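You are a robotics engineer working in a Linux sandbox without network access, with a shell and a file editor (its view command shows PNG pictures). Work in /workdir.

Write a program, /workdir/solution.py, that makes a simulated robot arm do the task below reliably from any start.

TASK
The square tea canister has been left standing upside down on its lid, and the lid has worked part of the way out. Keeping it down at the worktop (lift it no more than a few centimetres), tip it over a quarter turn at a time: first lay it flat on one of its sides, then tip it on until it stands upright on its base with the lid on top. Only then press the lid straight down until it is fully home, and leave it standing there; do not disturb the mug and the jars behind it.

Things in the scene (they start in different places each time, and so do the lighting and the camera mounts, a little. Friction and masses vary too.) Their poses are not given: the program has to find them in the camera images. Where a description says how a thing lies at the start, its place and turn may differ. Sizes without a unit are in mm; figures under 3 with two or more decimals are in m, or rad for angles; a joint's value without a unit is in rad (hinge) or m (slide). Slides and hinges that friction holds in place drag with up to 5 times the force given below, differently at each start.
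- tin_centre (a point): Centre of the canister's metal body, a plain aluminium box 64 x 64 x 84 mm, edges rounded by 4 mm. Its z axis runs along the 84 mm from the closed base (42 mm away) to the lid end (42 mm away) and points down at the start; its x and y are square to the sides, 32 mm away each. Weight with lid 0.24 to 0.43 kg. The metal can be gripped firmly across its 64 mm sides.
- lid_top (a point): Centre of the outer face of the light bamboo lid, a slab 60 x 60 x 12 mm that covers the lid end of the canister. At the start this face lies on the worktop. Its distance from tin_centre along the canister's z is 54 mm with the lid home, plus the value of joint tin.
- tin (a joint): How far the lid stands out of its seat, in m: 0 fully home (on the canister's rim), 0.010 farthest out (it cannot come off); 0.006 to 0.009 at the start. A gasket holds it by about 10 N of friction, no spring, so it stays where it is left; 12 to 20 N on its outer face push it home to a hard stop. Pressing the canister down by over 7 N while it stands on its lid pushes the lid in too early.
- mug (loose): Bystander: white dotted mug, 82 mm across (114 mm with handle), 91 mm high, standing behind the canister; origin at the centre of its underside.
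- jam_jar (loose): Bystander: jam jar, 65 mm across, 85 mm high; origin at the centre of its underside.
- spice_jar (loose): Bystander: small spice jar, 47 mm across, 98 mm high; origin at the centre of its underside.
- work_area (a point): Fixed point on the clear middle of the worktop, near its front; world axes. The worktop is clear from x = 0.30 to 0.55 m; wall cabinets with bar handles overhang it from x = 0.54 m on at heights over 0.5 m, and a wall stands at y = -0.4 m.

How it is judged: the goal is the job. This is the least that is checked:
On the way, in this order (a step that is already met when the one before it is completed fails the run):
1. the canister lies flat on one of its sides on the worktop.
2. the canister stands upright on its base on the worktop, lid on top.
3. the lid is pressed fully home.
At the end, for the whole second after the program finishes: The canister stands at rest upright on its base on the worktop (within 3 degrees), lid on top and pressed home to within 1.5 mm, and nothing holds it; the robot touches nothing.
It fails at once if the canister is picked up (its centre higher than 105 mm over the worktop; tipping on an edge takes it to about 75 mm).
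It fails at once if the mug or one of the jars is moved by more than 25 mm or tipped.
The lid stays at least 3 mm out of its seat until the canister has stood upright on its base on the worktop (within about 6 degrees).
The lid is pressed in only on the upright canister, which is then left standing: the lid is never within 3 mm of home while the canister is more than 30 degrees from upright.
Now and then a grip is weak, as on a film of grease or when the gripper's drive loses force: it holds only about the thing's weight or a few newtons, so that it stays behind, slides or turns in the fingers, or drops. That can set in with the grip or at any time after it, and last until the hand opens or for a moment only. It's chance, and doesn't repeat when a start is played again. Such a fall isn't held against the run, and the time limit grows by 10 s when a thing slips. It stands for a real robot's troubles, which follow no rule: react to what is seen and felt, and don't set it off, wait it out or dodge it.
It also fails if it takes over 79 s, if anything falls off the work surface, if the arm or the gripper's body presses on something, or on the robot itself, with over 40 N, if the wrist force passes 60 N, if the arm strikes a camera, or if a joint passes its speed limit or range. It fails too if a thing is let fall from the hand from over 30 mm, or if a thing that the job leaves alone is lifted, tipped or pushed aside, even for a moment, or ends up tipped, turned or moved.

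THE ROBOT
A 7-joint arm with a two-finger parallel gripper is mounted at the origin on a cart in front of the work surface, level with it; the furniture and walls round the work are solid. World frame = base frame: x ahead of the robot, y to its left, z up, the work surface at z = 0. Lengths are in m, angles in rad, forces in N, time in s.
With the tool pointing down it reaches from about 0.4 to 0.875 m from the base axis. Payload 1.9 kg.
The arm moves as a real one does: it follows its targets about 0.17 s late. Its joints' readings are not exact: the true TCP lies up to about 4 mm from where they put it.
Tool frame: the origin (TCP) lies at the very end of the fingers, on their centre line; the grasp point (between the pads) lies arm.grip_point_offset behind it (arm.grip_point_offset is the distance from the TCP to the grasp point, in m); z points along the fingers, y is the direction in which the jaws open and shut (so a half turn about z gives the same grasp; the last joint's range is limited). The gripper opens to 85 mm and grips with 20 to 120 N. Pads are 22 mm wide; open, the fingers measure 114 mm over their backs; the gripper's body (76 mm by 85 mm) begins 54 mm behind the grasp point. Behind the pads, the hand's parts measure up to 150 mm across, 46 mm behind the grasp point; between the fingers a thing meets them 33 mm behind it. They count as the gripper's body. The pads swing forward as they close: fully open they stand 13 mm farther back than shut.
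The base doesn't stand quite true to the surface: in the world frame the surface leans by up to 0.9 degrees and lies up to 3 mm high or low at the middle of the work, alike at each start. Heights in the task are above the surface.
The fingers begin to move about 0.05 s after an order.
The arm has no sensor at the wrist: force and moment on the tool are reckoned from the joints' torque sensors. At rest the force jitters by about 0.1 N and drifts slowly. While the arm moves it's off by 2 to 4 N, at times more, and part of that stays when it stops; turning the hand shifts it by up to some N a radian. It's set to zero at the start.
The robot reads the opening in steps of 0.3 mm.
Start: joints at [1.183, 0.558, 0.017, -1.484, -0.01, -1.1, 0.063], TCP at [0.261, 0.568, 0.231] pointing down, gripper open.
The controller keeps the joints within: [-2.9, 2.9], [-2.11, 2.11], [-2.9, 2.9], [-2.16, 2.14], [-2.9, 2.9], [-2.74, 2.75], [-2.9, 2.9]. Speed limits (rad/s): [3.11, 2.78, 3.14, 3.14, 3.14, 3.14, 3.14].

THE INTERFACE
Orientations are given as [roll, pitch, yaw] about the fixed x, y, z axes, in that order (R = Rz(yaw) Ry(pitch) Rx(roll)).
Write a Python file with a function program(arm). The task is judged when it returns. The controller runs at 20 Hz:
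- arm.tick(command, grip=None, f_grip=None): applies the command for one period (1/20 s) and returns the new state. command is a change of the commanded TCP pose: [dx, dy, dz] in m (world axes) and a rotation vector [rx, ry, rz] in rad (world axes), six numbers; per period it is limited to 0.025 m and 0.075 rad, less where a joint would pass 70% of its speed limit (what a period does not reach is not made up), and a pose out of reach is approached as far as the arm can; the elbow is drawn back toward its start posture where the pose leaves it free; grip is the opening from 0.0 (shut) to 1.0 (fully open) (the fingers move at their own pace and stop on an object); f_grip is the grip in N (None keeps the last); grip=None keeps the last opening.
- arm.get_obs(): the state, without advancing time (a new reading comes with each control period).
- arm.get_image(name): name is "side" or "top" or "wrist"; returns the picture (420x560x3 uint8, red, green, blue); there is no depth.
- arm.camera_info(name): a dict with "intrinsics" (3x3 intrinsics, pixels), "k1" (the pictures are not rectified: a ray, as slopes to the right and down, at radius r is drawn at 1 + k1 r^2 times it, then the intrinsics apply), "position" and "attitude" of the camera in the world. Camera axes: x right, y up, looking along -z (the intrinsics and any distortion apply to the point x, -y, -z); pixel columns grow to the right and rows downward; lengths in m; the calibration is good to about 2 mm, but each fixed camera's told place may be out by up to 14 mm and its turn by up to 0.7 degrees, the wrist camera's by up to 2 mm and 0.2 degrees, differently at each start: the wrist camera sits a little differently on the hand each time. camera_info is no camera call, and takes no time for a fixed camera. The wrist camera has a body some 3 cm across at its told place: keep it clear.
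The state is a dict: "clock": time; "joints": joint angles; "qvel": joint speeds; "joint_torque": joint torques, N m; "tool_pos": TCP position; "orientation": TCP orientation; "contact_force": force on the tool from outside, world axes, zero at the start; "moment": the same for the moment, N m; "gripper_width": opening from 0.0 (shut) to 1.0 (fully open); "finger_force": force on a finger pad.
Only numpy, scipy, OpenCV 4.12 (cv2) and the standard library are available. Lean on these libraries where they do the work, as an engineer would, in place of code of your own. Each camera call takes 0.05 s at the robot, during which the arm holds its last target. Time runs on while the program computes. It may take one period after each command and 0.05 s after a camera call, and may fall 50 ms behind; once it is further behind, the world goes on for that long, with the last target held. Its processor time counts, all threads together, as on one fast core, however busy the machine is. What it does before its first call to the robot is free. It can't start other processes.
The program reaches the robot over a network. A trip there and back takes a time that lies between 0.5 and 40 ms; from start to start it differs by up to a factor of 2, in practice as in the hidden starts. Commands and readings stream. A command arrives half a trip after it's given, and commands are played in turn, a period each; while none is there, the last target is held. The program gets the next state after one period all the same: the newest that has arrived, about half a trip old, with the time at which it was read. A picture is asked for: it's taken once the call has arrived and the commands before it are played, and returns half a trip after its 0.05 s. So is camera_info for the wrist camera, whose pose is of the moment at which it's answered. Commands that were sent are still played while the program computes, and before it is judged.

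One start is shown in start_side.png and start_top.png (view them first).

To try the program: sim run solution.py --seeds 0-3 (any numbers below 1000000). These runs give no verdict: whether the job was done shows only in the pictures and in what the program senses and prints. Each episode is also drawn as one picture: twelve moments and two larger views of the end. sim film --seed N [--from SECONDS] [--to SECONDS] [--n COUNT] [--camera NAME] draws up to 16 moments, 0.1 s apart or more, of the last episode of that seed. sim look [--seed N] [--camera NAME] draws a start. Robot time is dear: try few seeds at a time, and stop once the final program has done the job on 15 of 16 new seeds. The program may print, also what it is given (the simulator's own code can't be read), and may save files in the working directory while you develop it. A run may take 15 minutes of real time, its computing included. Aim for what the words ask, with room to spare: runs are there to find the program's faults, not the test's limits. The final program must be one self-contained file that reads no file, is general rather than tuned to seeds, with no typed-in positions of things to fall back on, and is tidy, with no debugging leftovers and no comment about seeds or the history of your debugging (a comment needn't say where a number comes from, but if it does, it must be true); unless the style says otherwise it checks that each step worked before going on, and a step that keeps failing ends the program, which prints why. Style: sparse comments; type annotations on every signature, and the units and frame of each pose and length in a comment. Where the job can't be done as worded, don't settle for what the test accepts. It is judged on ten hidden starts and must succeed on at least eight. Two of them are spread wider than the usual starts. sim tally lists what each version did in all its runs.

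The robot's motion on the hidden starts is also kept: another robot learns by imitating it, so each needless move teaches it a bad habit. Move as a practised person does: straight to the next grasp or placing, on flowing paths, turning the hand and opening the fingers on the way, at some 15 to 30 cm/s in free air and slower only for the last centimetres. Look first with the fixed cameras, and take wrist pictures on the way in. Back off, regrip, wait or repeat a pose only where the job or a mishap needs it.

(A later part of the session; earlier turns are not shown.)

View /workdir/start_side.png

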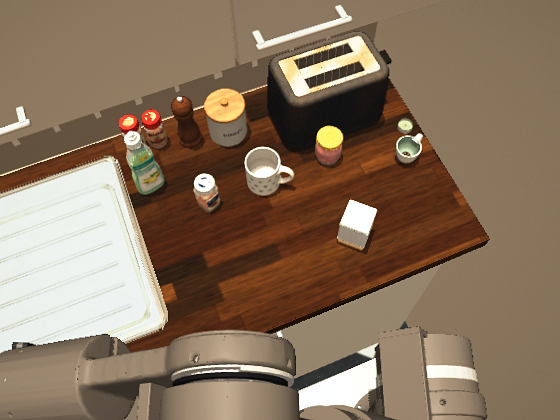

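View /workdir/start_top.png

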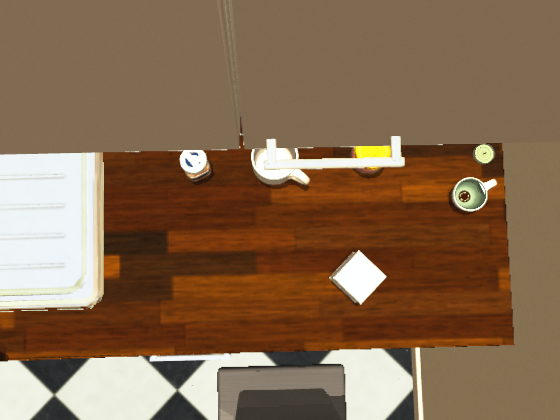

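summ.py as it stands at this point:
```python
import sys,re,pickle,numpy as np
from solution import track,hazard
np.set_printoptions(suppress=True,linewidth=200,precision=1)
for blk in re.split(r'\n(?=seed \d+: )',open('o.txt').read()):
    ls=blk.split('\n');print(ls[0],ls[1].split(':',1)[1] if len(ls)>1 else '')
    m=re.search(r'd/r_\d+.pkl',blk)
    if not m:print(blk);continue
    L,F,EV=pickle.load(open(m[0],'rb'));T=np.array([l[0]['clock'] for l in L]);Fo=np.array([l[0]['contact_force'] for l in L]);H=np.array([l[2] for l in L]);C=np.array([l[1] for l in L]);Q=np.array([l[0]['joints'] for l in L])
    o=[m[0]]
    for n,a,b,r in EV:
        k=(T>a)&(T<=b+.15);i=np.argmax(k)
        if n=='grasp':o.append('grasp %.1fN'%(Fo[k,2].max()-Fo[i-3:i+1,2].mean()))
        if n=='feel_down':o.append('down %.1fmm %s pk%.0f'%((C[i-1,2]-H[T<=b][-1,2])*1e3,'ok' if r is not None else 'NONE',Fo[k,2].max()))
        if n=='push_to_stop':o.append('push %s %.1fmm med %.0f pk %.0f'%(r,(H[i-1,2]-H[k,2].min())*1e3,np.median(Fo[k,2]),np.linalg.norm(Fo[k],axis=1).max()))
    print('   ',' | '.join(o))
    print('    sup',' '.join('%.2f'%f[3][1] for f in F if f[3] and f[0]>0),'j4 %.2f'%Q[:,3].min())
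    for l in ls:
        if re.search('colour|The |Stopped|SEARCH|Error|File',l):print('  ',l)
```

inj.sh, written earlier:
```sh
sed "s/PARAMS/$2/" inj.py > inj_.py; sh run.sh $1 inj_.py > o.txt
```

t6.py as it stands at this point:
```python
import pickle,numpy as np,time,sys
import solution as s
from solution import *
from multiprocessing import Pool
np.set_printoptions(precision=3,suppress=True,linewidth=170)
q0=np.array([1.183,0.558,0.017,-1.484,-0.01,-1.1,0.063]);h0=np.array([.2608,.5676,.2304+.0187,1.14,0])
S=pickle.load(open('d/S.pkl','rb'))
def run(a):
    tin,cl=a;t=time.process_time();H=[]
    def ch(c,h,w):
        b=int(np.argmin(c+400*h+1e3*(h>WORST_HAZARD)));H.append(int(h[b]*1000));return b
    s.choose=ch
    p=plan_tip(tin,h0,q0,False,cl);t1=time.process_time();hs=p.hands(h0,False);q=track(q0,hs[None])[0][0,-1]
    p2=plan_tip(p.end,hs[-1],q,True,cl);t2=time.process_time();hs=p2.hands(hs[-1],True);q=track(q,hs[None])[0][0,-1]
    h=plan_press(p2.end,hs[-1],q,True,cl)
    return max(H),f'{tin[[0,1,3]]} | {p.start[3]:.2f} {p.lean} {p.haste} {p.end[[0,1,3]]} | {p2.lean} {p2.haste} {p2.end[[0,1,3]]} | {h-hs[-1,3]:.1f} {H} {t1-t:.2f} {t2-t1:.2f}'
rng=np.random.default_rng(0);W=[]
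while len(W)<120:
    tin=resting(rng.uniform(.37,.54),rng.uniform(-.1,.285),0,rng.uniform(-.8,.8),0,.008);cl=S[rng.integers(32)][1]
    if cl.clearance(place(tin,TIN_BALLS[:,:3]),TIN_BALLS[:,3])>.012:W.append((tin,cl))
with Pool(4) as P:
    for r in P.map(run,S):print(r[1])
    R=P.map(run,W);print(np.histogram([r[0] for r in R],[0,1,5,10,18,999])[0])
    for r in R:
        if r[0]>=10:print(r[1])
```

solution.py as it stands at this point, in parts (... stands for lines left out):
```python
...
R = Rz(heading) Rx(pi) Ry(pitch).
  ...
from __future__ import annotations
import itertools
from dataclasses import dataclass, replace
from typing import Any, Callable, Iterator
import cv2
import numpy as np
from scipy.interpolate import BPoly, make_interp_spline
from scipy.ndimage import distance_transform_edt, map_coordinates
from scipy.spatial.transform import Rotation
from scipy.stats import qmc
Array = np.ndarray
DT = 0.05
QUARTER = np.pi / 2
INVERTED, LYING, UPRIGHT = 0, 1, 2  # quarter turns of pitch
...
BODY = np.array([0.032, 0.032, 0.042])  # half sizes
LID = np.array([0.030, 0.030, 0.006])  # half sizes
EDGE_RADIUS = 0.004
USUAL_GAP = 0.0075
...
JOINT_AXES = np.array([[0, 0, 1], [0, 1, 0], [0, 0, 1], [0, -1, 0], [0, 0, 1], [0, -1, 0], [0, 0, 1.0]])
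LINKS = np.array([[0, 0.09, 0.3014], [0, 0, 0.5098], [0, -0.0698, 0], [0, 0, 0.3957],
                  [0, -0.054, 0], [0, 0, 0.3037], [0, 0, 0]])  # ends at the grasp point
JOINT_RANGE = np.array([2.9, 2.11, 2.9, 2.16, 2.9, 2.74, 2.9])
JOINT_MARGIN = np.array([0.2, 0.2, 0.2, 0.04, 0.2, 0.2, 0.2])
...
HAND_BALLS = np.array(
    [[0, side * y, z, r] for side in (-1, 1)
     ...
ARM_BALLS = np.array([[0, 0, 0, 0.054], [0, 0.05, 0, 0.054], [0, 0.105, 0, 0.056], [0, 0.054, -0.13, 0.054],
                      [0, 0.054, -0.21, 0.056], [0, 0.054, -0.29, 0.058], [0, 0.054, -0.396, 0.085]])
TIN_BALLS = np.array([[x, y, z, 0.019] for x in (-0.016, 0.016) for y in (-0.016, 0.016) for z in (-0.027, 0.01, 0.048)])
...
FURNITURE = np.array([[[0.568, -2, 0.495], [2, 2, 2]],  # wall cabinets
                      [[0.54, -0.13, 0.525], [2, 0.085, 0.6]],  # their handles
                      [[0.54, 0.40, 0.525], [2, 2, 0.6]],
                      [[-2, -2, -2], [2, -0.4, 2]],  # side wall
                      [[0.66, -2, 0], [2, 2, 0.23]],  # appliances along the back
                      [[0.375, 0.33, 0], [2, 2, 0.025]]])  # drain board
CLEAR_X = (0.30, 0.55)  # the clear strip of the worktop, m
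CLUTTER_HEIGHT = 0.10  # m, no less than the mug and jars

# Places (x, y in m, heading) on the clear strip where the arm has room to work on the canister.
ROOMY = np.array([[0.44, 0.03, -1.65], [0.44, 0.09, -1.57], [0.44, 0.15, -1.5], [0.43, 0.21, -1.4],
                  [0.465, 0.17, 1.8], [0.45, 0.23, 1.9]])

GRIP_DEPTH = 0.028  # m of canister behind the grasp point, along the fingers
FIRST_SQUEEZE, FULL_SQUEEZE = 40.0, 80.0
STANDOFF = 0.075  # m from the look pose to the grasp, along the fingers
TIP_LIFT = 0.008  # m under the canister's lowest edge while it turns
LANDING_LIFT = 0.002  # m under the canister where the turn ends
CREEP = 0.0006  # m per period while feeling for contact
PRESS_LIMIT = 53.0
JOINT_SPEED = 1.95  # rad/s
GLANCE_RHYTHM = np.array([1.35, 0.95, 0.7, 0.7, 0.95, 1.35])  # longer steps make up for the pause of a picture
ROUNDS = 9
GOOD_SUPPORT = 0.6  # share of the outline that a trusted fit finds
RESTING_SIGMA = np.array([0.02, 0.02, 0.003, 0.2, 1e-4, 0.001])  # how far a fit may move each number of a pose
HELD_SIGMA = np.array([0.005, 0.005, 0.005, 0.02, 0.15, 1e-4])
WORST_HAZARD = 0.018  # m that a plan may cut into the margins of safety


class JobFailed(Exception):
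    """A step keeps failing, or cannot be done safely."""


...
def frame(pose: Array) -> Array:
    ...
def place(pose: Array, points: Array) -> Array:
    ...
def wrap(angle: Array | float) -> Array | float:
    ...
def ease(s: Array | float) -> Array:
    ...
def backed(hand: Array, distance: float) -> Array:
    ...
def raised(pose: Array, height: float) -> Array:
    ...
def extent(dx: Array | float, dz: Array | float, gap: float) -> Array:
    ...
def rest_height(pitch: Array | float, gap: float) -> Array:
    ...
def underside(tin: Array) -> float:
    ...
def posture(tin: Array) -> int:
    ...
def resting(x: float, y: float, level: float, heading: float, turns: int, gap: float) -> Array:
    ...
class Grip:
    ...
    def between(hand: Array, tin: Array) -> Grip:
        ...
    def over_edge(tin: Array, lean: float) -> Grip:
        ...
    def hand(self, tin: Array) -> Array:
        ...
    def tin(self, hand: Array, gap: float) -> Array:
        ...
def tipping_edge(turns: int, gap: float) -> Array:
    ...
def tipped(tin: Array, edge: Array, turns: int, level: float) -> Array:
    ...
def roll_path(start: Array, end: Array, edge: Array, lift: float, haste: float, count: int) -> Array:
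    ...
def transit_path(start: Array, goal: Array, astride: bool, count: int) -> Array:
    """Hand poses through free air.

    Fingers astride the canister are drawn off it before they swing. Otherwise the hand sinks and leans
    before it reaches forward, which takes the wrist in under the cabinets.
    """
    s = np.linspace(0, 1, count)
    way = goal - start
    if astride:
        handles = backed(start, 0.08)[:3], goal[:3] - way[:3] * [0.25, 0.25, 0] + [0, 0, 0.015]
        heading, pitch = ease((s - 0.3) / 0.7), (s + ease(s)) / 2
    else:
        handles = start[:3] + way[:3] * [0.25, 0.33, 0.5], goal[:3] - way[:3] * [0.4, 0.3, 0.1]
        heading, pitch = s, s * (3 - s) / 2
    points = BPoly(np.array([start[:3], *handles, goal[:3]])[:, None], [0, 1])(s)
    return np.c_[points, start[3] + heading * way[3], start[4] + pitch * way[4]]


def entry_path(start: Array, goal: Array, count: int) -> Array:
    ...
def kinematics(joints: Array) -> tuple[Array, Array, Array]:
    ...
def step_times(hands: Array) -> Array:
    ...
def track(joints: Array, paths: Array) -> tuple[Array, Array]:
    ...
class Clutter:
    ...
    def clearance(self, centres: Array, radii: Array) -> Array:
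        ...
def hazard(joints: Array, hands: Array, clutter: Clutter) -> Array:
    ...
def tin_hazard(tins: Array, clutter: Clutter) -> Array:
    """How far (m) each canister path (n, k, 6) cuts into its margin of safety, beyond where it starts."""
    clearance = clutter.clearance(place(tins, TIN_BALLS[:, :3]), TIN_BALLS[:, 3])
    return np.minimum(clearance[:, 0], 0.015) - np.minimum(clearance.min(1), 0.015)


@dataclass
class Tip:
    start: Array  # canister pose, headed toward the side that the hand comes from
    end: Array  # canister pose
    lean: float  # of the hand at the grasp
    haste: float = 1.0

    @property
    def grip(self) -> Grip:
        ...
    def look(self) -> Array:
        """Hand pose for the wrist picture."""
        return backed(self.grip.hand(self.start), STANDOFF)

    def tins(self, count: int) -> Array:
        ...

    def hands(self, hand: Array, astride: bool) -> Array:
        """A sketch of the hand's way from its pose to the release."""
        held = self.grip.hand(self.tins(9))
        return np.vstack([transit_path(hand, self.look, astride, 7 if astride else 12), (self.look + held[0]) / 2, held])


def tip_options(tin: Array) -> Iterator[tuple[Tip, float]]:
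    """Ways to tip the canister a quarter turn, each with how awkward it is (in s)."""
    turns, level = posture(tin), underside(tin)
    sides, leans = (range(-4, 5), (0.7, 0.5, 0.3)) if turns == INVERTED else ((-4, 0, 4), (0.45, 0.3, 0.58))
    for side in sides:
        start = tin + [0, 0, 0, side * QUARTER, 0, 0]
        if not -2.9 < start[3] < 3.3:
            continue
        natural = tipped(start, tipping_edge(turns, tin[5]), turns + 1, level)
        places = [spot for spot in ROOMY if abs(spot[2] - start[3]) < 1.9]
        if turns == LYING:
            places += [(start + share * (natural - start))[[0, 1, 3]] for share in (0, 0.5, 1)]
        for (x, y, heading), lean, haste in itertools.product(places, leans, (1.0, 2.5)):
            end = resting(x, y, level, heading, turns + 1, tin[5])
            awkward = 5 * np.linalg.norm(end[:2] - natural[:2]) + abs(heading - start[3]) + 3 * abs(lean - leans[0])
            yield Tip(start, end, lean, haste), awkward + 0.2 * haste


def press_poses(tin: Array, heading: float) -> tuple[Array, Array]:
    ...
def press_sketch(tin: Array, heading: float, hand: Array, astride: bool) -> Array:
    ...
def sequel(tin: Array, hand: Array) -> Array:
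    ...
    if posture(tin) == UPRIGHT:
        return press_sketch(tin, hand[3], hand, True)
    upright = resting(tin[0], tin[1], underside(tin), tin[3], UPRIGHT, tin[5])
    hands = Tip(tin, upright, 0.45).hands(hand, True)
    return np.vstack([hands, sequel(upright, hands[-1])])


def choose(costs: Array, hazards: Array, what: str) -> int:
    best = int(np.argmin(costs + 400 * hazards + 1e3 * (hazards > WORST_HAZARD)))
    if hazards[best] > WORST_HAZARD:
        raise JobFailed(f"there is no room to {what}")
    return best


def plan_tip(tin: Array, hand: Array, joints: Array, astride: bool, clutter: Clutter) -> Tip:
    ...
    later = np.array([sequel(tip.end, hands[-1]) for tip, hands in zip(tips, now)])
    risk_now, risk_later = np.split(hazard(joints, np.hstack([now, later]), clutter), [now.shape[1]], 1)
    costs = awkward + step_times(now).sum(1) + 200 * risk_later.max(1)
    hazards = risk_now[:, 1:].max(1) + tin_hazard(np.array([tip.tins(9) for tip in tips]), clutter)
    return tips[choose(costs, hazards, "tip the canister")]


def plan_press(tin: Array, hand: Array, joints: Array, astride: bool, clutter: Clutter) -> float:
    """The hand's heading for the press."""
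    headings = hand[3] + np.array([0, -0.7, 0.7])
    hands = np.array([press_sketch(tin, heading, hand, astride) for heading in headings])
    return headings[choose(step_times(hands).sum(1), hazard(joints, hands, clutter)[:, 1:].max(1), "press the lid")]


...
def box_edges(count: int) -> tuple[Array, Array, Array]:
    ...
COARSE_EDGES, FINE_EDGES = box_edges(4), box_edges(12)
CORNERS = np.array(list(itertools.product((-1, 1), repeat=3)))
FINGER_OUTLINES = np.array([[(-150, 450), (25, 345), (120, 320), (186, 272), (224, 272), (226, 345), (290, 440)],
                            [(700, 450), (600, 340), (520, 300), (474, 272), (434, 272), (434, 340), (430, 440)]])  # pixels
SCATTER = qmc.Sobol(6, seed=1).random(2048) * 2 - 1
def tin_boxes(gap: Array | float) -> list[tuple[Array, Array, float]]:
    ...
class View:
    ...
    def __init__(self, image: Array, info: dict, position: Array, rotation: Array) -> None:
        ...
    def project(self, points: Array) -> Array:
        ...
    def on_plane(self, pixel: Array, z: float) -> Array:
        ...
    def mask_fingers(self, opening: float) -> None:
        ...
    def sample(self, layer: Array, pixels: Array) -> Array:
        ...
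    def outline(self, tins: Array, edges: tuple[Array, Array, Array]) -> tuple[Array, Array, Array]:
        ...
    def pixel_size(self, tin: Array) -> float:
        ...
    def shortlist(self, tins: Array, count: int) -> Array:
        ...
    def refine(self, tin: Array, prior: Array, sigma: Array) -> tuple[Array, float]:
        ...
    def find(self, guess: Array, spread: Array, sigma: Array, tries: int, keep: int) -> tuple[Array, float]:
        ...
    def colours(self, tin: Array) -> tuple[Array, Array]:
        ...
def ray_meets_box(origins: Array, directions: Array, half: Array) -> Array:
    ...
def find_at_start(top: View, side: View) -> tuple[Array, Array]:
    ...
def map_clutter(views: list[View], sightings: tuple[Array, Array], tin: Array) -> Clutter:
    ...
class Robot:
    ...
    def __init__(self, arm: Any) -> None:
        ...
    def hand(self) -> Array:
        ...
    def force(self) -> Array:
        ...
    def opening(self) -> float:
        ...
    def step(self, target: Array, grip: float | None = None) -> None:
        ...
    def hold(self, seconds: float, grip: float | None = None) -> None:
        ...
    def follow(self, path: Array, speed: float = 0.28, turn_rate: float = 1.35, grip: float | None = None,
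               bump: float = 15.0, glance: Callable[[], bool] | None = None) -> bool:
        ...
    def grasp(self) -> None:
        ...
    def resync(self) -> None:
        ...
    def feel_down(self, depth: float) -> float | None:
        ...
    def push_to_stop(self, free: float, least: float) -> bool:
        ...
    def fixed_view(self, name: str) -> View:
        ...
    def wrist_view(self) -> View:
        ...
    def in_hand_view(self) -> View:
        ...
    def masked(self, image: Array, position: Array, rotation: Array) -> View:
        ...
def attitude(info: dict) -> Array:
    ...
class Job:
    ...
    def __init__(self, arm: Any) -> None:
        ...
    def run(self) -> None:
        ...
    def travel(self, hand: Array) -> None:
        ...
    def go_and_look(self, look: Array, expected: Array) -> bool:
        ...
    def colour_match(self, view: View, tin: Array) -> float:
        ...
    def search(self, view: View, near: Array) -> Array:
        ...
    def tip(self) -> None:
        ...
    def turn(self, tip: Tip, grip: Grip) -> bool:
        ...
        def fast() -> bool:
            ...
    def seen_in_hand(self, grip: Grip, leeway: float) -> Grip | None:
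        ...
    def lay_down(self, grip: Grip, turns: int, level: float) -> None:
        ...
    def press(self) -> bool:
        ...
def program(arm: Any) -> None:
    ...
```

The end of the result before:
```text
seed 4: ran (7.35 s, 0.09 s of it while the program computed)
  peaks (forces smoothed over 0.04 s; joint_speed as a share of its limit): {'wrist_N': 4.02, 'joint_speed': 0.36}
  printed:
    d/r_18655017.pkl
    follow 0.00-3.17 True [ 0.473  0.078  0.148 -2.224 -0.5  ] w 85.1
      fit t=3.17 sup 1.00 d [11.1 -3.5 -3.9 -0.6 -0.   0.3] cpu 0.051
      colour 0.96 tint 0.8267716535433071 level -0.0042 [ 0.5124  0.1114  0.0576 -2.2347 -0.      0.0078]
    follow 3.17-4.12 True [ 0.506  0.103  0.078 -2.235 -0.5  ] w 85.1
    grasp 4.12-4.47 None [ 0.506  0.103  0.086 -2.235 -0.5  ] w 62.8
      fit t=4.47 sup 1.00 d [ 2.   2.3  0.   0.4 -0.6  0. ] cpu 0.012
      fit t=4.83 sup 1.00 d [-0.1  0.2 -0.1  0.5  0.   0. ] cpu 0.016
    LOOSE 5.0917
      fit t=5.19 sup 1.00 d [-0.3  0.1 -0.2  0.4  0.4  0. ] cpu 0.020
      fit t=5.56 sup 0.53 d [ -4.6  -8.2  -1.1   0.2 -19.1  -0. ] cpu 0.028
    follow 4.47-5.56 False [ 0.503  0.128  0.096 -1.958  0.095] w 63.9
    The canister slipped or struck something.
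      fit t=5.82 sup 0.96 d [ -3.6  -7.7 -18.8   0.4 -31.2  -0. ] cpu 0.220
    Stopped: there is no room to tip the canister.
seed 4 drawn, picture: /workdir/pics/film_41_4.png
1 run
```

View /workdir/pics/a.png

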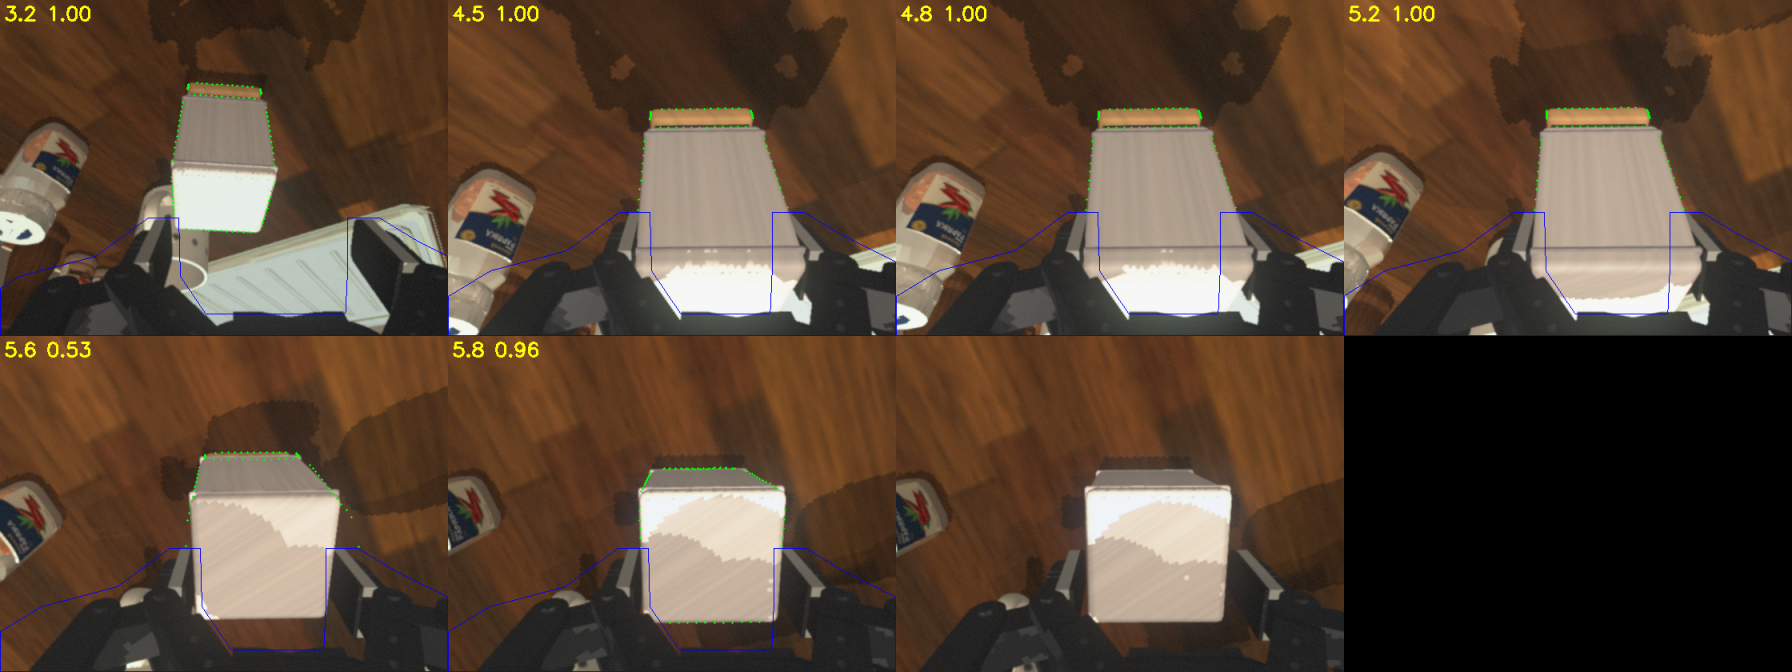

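```bash
cd /workdir; python3 - <<'E'
s=open('solution.py').read()
s=s.replace('''        handles = backed(start, 0.08)[:3], goal''','''        retreat = np.interp(abs(way[3]), [0.15, 0.6], [0.04, 0.08])
        handles = backed(start, retreat)[:3], goal''')
open('solution.py','w').write(s)
E
cat > t8.py <<'E'
import pickle,numpy as np
import solution as s
from solution import *
np.set_printoptions(precision=3,suppress=True,linewidth=170)
S=pickle.load(open('d/S.pkl','rb'));L,F,EV=pickle.load(open('d/r_18655017.pkl','rb'))
cl=S[7][1];cl.corner=cl.corner+[.011,-.0035]
t=F[-2][3][0];tin=resting(*t[:2],-.004,t[3],0,t[5]);q=L[-1][0]['joints'];h=L[-1][1];print(tin,h,q)
R=[]
for tip,aw in tip_options(tin):
    hands=tip.hands(h,True)[None];states,arm=track(q,hands);hand=place(hands,HAND_BALLS[:,:3])
    sh=[0.028 - cl.clearance(arm, ARM_BALLS[:, 3]),0.016 - cl.clearance(hand, HAND_BALLS[:, 3]),0.016 - (hand[..., 2] - HAND_BALLS[:, 3]).min(-1),0.15 * (np.abs(states) - JOINT_RANGE + JOINT_MARGIN).max(-1)]
    R.append((hazard(q,hands,cl)[0,1:].max(),tip.start[3],tip.lean,tip.haste,tip.end[[0,1,3]],[(int(x.max()*1000),int(x.argmax())) for x in sh],tin_hazard(tip.tins(9)[None],cl)))
for r in sorted(R,key=lambda r:r[0])[:12]:print(*r)
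print(hazard(q,h[None,None],cl))
E
python3 t8.py
```

```text
[ 0.501  0.122  0.058 -1.955  0.     0.008] [ 0.503  0.128  0.096 -1.958  0.095] [ 0.728  0.834 -0.598 -1.715  0.495 -0.815  1.878]
0.013969772696495058 -1.9547741917608088 0.7 1.0 [ 0.44  0.03 -1.65] [(13, 3), (-21, 0), (-13, 16), (-8, 7)] [0.]
0.013969772696495058 -1.9547741917608088 0.7 2.5 [ 0.44  0.03 -1.65] [(13, 3), (-21, 0), (-13, 16), (-8, 7)] [0.]
0.013969772696495058 -1.9547741917608088 0.7 1.0 [ 0.44  0.09 -1.57] [(13, 3), (-21, 0), (-13, 16), (-8, 7)] [0.]
0.013969772696495058 -1.9547741917608088 0.7 2.5 [ 0.44  0.09 -1.57] [(13, 3), (-21, 0), (-13, 16), (-8, 7)] [0.]
0.013969772696495058 -1.9547741917608088 0.7 1.0 [ 0.44  0.15 -1.5 ] [(13, 3), (-21, 0), (-13, 16), (-8, 7)] [0.]
0.013969772696495058 -1.9547741917608088 0.7 2.5 [ 0.44  0.15 -1.5 ] [(13, 3), (-21, 0), (-13, 16), (-8, 7)] [0.]
0.013969772696495058 -1.9547741917608088 0.7 1.0 [ 0.43  0.21 -1.4 ] [(13, 3), (-17, 16), (-13, 16), (-8, 7)] [0.]
0.013969772696495058 -1.9547741917608088 0.7 2.5 [ 0.43  0.21 -1.4 ] [(13, 3), (-17, 16), (-13, 16), (-8, 7)] [0.]
0.017132857084274294 -1.9547741917608088 0.5 1.0 [ 0.44  0.03 -1.65] [(17, 4), (-21, 0), (-12, 16), (-16, 8)] [0.]
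0.017132857084274294 -1.9547741917608088 0.5 2.5 [ 0.44  0.03 -1.65] [(17, 4), (-21, 0), (-12, 16), (-16, 8)] [0.]
0.017132857084274294 -1.9547741917608088 0.5 1.0 [ 0.44  0.09 -1.57] [(17, 4), (-21, 0), (-12, 16), (-16, 8)] [0.]
0.017132857084274294 -1.9547741917608088 0.5 2.5 [ 0.44  0.09 -1.57] [(17, 4), (-21, 0), (-12, 16), (-16, 8)] [0.]
[[0.]]
```

```bash
cd /workdir; python3 - <<'E'
s=open('solution.py').read()
s=s.replace('''    haste: float = 1.0

''','''    haste: float = 1.0
    standoff: float = STANDOFFS[0]

''').replace("self.grip.hand(self.start), STANDOFF)","self.grip.hand(self.start), self.standoff)")
s=s.replace("STANDOFF = 0.075  # m from the look pose to the grasp, along the fingers","STANDOFFS = (0.075, 0.055)  # m from the look pose to the grasp along the fingers; the second for tight places")
s=s.replace("def tip_options(tin: Array)","def tip_options(tin: Array, standoff: float)").replace("Tip(start, end, lean, haste), awkward","Tip(start, end, lean, haste, standoff), awkward")
a=s.index('def choose(');b=s.index('def plan_press(')
s=s[:a]+'''def choose(costs: Array, hazards: Array, allowed: float) -> int | None:
    """Index of the best option, with costs in s, among those with no more than the allowed hazard (m)."""
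    best = int(np.argmin(np.where(hazards <= allowed, costs + 400 * hazards, np.inf)))
    return best if hazards[best] <= allowed else None


def plan_tip(tin: Array, hand: Array, joints: Array, astride: bool, clutter: Clutter) -> Tip:
    tips, costs, hazards = [], np.empty(0), np.empty(0)
    for standoff, allowed in zip(STANDOFFS, (WORST_HAZARD / 2, WORST_HAZARD)):
        options, awkward = zip(*tip_options(tin, standoff))
        now = np.array([tip.hands(hand, astride) for tip in options])
        later = np.array([sequel(tip.end, hands[-1]) for tip, hands in zip(options, now)])
        risk_now, risk_later = np.split(hazard(joints, np.hstack([now, later]), clutter), [now.shape[1]], 1)
        tips += options
        costs = np.r_[costs, awkward + step_times(now).sum(1) + 200 * risk_later.max(1)]
        hazards = np.r_[hazards, risk_now[:, 1:].max(1) + tin_hazard(np.array([tip.tins(9) for tip in options]), clutter)]
        best = choose(costs, hazards, allowed)
        if best is not None:
            return tips[best]
    raise JobFailed("there is no room to tip the canister")


'''+s[b:]
s=s.replace('''    return headings[choose(step_times(hands).sum(1), hazard(joints, hands, clutter)[:, 1:].max(1), "press the lid")]
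''','''    best = choose(abs(headings - hand[3]) * 2, hazard(joints, hands, clutter)[:, 1:].max(1), WORST_HAZARD)
    if best is None:
        raise JobFailed("there is no room to press the lid")
    return headings[best]
''').replace("WORST_HAZARD = 0.018","WORST_HAZARD = 0.02")
open('solution.py','w').write(s)
s=open('t6.py').read()
s=s.replace('''    def ch(c,h,w):
        b=int(np.argmin(c+400*h+1e3*(h>WORST_HAZARD)));H.append(int(h[b]*1000));return b
''','''    def ch(c,h,w):
        b=choose(c,h,w if w<.015 else 1)
        if b is not None:H.append(int(h[b]*1000))
        return b
''').replace("{p.haste}","{p.haste} {p.standoff}").replace("for r in P.map(run,S):print(r[1])","print([r[0] for r in P.map(run,S)])")
open('t6.py','w').write(s)
E
OMP_NUM_THREADS=1 OPENBLAS_NUM_THREADS=1 python3 t6.py
cat > t9.py <<'E'
import pickle,numpy as np,glob,time
from solution import *
np.set_printoptions(precision=3,suppress=True,linewidth=170)
rng=np.random.default_rng(0)
class R:
    target=np.zeros(5)
    def wrist_view(self): raise JobFailed
for f in ['d/r_18466143.pkl','d/r_18466996.pkl','d/r_18466983.pkl','d/r_18467258.pkl']:
    L,F,EV=pickle.load(open(f,'rb'))
    for t,d,g,r in F:
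        if not any(e[0]=='follow' and abs(e[2]-t)<1e-6 and abs([l for l in L if l[0]['clock']<=t][-1][0]['gripper_width']-1)<.05 for e in EV):continue
        v=View(d['image'],d,d['position'],d['axes']*[1,-1,-1]);v.usable=d['usable']
        j=Job.__new__(Job);j.metal_tint=.84;j.robot=R();j.travel=lambda h:0
        o=[]
        for k in range(4):
            near=r[0].copy();near[:2]+=rng.uniform(-.06,.06,2);near[3]+=rng.uniform(-3,3);c=time.process_time()
            try:
                x=j.search(v,near);o.append('%d/%d %.0fmm %.0fdeg'%(posture(x),posture(r[0]),np.linalg.norm(x[:3]-r[0][:3])*1e3,57*wrap((x[3]-r[0][3])*(1 if posture(x)==1 else 4))))
            except JobFailed:o.append('FAIL')
        print(t,o,round(time.process_time()-c,2))
E
OMP_NUM_THREADS=1 python3 t9.py
```

```text
[0, 0, 13, 13, 5, 0, 0, 0, 0, 0, 8, 0, 0, 0, 7, 0, 0, 0, 0, 0, 0, 9, 0, 0, 4, 0, 0, 0, 0, 0, 0, 0]
[68 17 24  9  2]
[ 0.477  0.257 -0.095] | 1.48 0.7 1.0 0.055 [0.45 0.23 1.9 ] | 0.45 1.0 [0.45 0.23 1.9 ] | 0.0 [10, 0, 0] 0.70 0.12
[ 0.533 -0.043  0.756] | -2.39 0.5 2.5 0.055 [ 0.44  0.03 -1.65] | 0.45 1.0 [ 0.446  0.104 -1.65 ] | 0.0 [11, 0, 0] 0.34 0.08
[ 0.521 -0.013 -0.601] | 0.97 0.7 1.0 0.055 [0.45 0.23 1.9 ] | 0.58 1.0 [0.45 0.23 1.9 ] | 0.0 [14, 4, 0] 0.66 0.13
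[0.423 0.004 0.581] | -0.99 0.5 1.0 0.055 [ 0.44  0.09 -1.57] | 0.45 1.0 [ 0.44   0.164 -1.57 ] | 0.0 [14, 0, 0] 0.56 0.12
[ 0.424 -0.03   0.608] | 0.61 0.5 2.5 0.055 [0.45 0.23 1.9 ] | 0.58 1.0 [0.45 0.23 1.9 ] | 0.0 [10, 0, 0] 0.49 0.07
[ 0.468 -0.024  0.493] | -2.65 0.5 2.5 0.075 [ 0.44  0.03 -1.65] | 0.45 1.0 [ 0.446  0.104 -1.65 ] | 0.0 [10, 0, 0] 0.66 0.15
[ 0.539  0.201 -0.023] | 1.55 0.5 1.0 0.055 [0.45 0.23 1.9 ] | 0.45 1.0 [0.45 0.23 1.9 ] | 0.0 [13, 0, 2] 0.72 0.13
[ 0.527 -0.041  0.144] | 1.71 0.7 1.0 0.055 [0.45 0.23 1.9 ] | 0.45 1.0 [0.45 0.23 1.9 ] | 0.0 [12, 0, 0] 0.75 0.13
[ 0.523  0.032 -0.418] | 1.15 0.7 1.0 0.055 [0.45 0.23 1.9 ] | 0.45 1.0 [0.45 0.23 1.9 ] | 0.0 [21, 0, 0] 0.53 0.10
[ 0.437 -0.011  0.398] | -1.17 0.5 1.0 0.055 [ 0.44  0.09 -1.57] | 0.45 1.0 [ 0.44   0.164 -1.57 ] | 0.0 [16, 0, 0] 0.74 0.15
[ 0.46  -0.013  0.444] | 2.01 0.5 1.0 0.055 [0.45 0.23 1.9 ] | 0.45 1.0 [0.45 0.23 1.9 ] | 0.0 [18, 0, 0] 0.73 0.14
2.6083 ['0/0 0mm 0deg', '0/0 0mm 1deg', '0/0 0mm 0deg', '0/0 0mm 0deg'] 0.83
10.15 ['1/1 1mm 0deg', '1/1 1mm 0deg', '1/1 0mm 0deg', '1/1 0mm 0deg'] 0.91
16.775 ['2/2 2mm 1deg', '2/2 2mm 1deg', '2/2 2mm 2deg', '2/2 2mm 2deg'] 1.06
4.0417 ['0/0 0mm 0deg', '0/0 0mm 0deg', '0/0 0mm -0deg', '0/0 0mm -0deg'] 0.68
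11.1667 ['1/1 0mm -0deg', '1/1 0mm -0deg', '1/1 0mm 0deg', '1/1 0mm 0deg'] 0.69
17.4583 ['2/2 0mm 0deg', '2/2 0mm -0deg', '2/2 0mm 0deg', '2/2 0mm 0deg'] 0.66
2.2917 ['0/0 0mm -0deg', '0/0 0mm 0deg', '0/0 0mm 0deg', '0/0 0mm -0deg'] 0.99
9.5417 ['1/1 0mm -0deg', '1/1 0mm -0deg', '1/1 0mm -0deg', '1/1 0mm -0deg'] 1.14
16.25 ['2/2 2mm 1deg', '2/2 2mm 1deg', '2/2 2mm 2deg', '2/2 2mm 2deg'] 1.07
3.0333 ['0/0 0mm -1deg', '0/0 0mm -0deg', '0/0 0mm -1deg', '0/0 0mm 0deg'] 0.7
10.1333 ['1/1 0mm 0deg', '1/1 0mm 0deg', '1/1 0mm 0deg', '1/1 0mm -0deg'] 1.09
16.625 ['2/2 2mm 5deg', '2/2 2mm 4deg', '2/2 2mm 4deg', '2/2 2mm 4deg'] 0.8
```

```bash
cd /workdir; for a in "4 {1:(18,999),3:(30,999)}" "5 {1:(30,999),2:(14,18)}" "6 {1:(26,29),2:(34,999)}"; do set -- $a; sh inj.sh $1 "$2"; grep -v 'sup [01]\.[0-9]* d .*cpu 0.0[0-3]' o.txt | cut -c1-130; cp o.txt o$1.txt; python3 summ.py | sed -n 2p; done
```

```text
seed 4: ran (23.11 s, 0.38 s of it while the program computed)
  peaks (forces smoothed over 0.04 s; joint_speed as a share of its limit): {'wrist_N': 28.85, 'joint_speed': 0.58}
  printed:
    d/r_18834176.pkl
    follow 0.00-3.17 True [ 0.473  0.078  0.148 -2.224 -0.5  ] w 85.1
      fit t=3.17 sup 1.00 d [11.1 -3.4 -4.  -0.7  0.   0.4] cpu 0.084
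      colour 0.94 tint 0.8275862068965517 level -0.0043 [ 0.5124  0.1116  0.0575 -2.236  -0.      0.0079]
    follow 3.17-4.11 True [ 0.506  0.103  0.078 -2.236 -0.5  ] w 85.1
    grasp 4.11-4.46 None [ 0.506  0.103  0.086 -2.236 -0.5  ] w 62.8
    LOOSE 5.0833
    follow 4.46-5.55 False [ 0.502  0.15   0.096 -1.93   0.08 ] w 63.9
    The canister slipped or struck something.
      fit t=5.81 sup 0.97 d [ -3.1  -7.2 -18.8   0.4 -30.5  -0. ] cpu 0.304
    follow 5.97-7.20 True [ 0.484  0.101  0.121 -1.928 -0.7  ] w 85.1
      fit t=7.20 sup 0.84 d [ 0.2  1.6 -1.   1.  -0.  -0.8] cpu 0.076
      colour 0.92 tint 0.8275862068965517 level -0.0045 [ 0.5008  0.146   0.0565 -1.9101 -0.      0.0071]
    follow 7.20-7.99 True [ 0.497  0.136  0.077 -1.91  -0.7  ] w 85.1
    grasp 7.99-8.34 None [ 0.497  0.136  0.085 -1.91  -0.7  ] w 62.8
    follow 8.34-10.84 True [ 0.439  0.172  0.041 -1.5    0.878] w 62.8
    feel_down 10.84-11.19 -3.7886337039450027 [ 0.439  0.172  0.037 -1.5    0.878] w 62.8
    follow 11.34-12.74 True [ 0.446  0.095  0.111 -1.494 -0.45 ] w 85.1
      fit t=12.74 sup 1.00 d [-0.5  7.3  0.4  0.2  0.  -0.7] cpu 0.048
      colour 0.99 tint 0.8275862068965517 level -0.0041 [ 0.4414  0.1608  0.0279 -1.4908  1.5708  0.0063]
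    follow 12.74-13.68 True [ 0.443  0.135  0.044 -1.491 -0.45 ] w 85.1
    grasp 13.68-14.03 None [ 0.443  0.135  0.052 -1.491 -0.45 ] w 62.6
    LOOSE 15.3833
    follow 14.03-15.84 False [ 0.437  0.22   0.083 -1.493  0.76 ] w 63.9
    The canister slipped or struck something.
      fit t=16.11 sup 1.00 d [ 0.2 -2.1 -6.7 -0.2 -7.7  0. ] cpu 0.324
    follow 16.11-17.29 True [ 0.43   0.258  0.068 -1.502  1.235] w 63.9
      fit t=17.49 sup 1.00 d [ 0.4 -2.5 -5.2  0.3  1.   0. ] cpu 0.296
    follow 17.66-18.81 True [ 0.432  0.232  0.151 -1.502  0.15 ] w 85.1
      fit t=18.81 sup 0.89 d [-0.6  4.  -0.   0.1  0.   0.1] cpu 0.060
      colour 0.85 tint 0.8275862068965517 level -0.0042 [ 0.4316  0.2331  0.0378 -1.4963  3.1416  0.0064]
    follow 18.81-19.60 True [ 0.432  0.233  0.122 -1.502  0.   ] w 0.0
    feel_down 19.60-20.30 1.2399418903606074 [ 0.432  0.233  0.114 -1.502  0.   ] w 0.0
    push_to_stop 20.30-21.35 True [ 0.432  0.233  0.108 -1.502  0.   ] w 0.0
    follow 21.40-21.75 True [ 0.432  0.233  0.152 -1.502  0.   ] w 0.0
seed 4 drawn, picture: /workdir/pics/film_42_4.png
1 run
    d/r_18834176.pkl | grasp 0.3N | grasp 2.0N | down 1.1mm ok pk12 | grasp 5.8N | down 5.1mm ok pk13 | push True 5.8mm med 13 pk 31
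seed 5: stopped at 5.09 s: the force at the wrist passed 60 N (5.09 s, 0.13 s of it while the program computed)
  peaks (forces smoothed over 0.04 s; joint_speed as a share of its limit): {'wrist_N': 60.64, 'joint_speed': 0.37}
  printed:
    d/r_18904885.pkl
    follow 0.00-1.72 True [ 0.362  0.298  0.14   1.948 -0.7  ] w 85.1
      fit t=1.72 sup 0.98 d [ 2.2 -7.8 -2.4  1.8 -0.  -0.1] cpu 0.092
      colour 0.85 tint 0.8536585365853658 level -0.0022 [ 0.3859  0.2355  0.0591  1.9794 -0.      0.0074]
    follow 1.72-2.66 True [ 0.382  0.246  0.08   1.979 -0.7  ] w 85.1
    grasp 2.66-3.01 None [ 0.382  0.246  0.088  1.979 -0.7  ] w 62.8
    LOOSE 4.3667
    follow 3.01-4.83 False [0.446 0.207 0.071 1.917 0.558] w 63.9
    The canister slipped or struck something.
seed 5 drawn, picture: /workdir/pics/film_43_5.png
1 run
    d/r_18904885.pkl | grasp 0.5N
seed 6: ran (23.79 s, 0.38 s of it while the program computed)
  peaks (forces smoothed over 0.04 s; joint_speed as a share of its limit): {'wrist_N': 43.49, 'joint_speed': 0.58}
  printed:
    d/r_18934100.pkl
    follow 0.00-2.24 True [ 0.551  0.201  0.14   1.071 -0.7  ] w 85.1
      fit t=2.24 sup 0.99 d [-5.5 -4.8  1.4 -1.9 -0.  -0.4] cpu 0.092
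      colour 0.89 tint 0.845679012345679 level 0.0017 [0.5172 0.1439 0.0629 1.037  0.     0.0071]
    follow 2.24-3.18 True [ 0.523  0.153  0.084  1.037 -0.7  ] w 85.1
    grasp 3.18-3.53 None [ 0.523  0.153  0.092  1.037 -0.7  ] w 62.8
    LOOSE 4.6333
    follow 3.53-5.00 False [0.461 0.171 0.107 1.489 0.13 ] w 62.0
    The canister slipped or struck something.
      fit t=5.20 sup 1.00 d [  0.2  -1.4 -15.   -0.7  -4.5  -0. ] cpu 0.556
    follow 5.20-6.78 True [ 0.469  0.242  0.1    1.461 -0.607] w 62.0
      fit t=6.98 sup 1.00 d [ 0.2 -0.1 -0.1 -0.6  0.5 -0. ] cpu 0.212
    follow 7.15-7.55 True [ 0.472  0.281  0.141  1.45  -0.7  ] w 85.1
      fit t=7.55 sup 0.91 d [ 6.1  9.7 -4.2  7.2 -0.  -0.7] cpu 0.051
      colour 0.99 tint 0.845679012345679 level -0.0017 [ 0.4713  0.2316  0.0586  1.576  -0.      0.0064]
    follow 7.55-8.45 True [ 0.471  0.243  0.08   1.576 -0.7  ] w 85.1
    grasp 8.45-8.80 None [ 0.471  0.243  0.088  1.576 -0.7  ] w 62.6
    LOOSE 10.425
    follow 8.80-10.62 False [0.455 0.205 0.082 1.823 0.514] w 63.9
    The canister slipped or struck something.
      fit t=10.89 sup 0.92 d [  7.6 -15.6 -11.4  -0.9   4.9   0. ] cpu 0.336
    follow 10.89-11.68 False [0.461 0.178 0.077 1.795 0.772] w 63.9
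      fit t=11.88 sup 0.95 d [ 2.  -1.8 -6.5 -2.8 -6.4 -0. ] cpu 0.200
    follow 11.88-12.10 False [0.458 0.189 0.069 1.764 0.795] w 63.9
      fit t=12.30 sup 0.95 d [-7.1  4.3  1.1 -0.7 -0.2 -0. ] cpu 0.276
    follow 12.30-12.85 True [0.466 0.178 0.071 1.754 0.926] w 63.9
    follow 12.95-14.35 True [ 0.451  0.258  0.113  1.754 -0.45 ] w 85.1
      fit t=14.35 sup 0.98 d [-7.5 -5.  -0.7 -0.8 -0.  -0.5] cpu 0.046
      colour 0.97 tint 0.845679012345679 level -0.0024 [0.4537 0.1961 0.0296 1.7396 1.5708 0.0058]
    follow 14.35-15.30 True [ 0.449  0.221  0.045  1.74  -0.45 ] w 85.1
    grasp 15.30-15.65 None [ 0.449  0.221  0.053  1.74  -0.45 ] w 62.8
    follow 15.65-18.12 True [0.463 0.189 0.065 1.754 1.136] w 62.8
    feel_down 18.12-18.52 -0.20676875548669948 [0.463 0.189 0.061 1.754 1.136] w 62.8
    follow 18.67-20.12 True [0.456 0.195 0.152 1.054 0.15 ] w 85.1
      fit t=20.12 sup 0.79 d [-1.1 -1.8 -1.2  0.1 -0.  -0.2] cpu 0.064
      colour 0.78 tint 0.845679012345679 level -0.0036 [0.4566 0.196  0.0384 1.7469 3.1416 0.0057]
    follow 20.12-20.92 True [0.457 0.196 0.122 1.054 0.   ] w 0.0
    feel_down 20.92-21.47 0.7068896333123158 [0.457 0.196 0.115 1.054 0.   ] w 0.0
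    push_to_stop 21.47-22.02 True [0.457 0.196 0.113 1.054 0.   ] w 0.0
    follow 22.07-22.42 True [0.457 0.196 0.152 1.054 0.   ] w 0.0
seed 6 drawn, picture: /workdir/pics/film_44_6.png
1 run
    d/r_18934100.pkl | grasp 2.7N | grasp 0.2N | grasp 7.4N | down 4.9mm ok pk19 | down 6.9mm ok pk14 | push True 3.3mm med 14 pk 34
```

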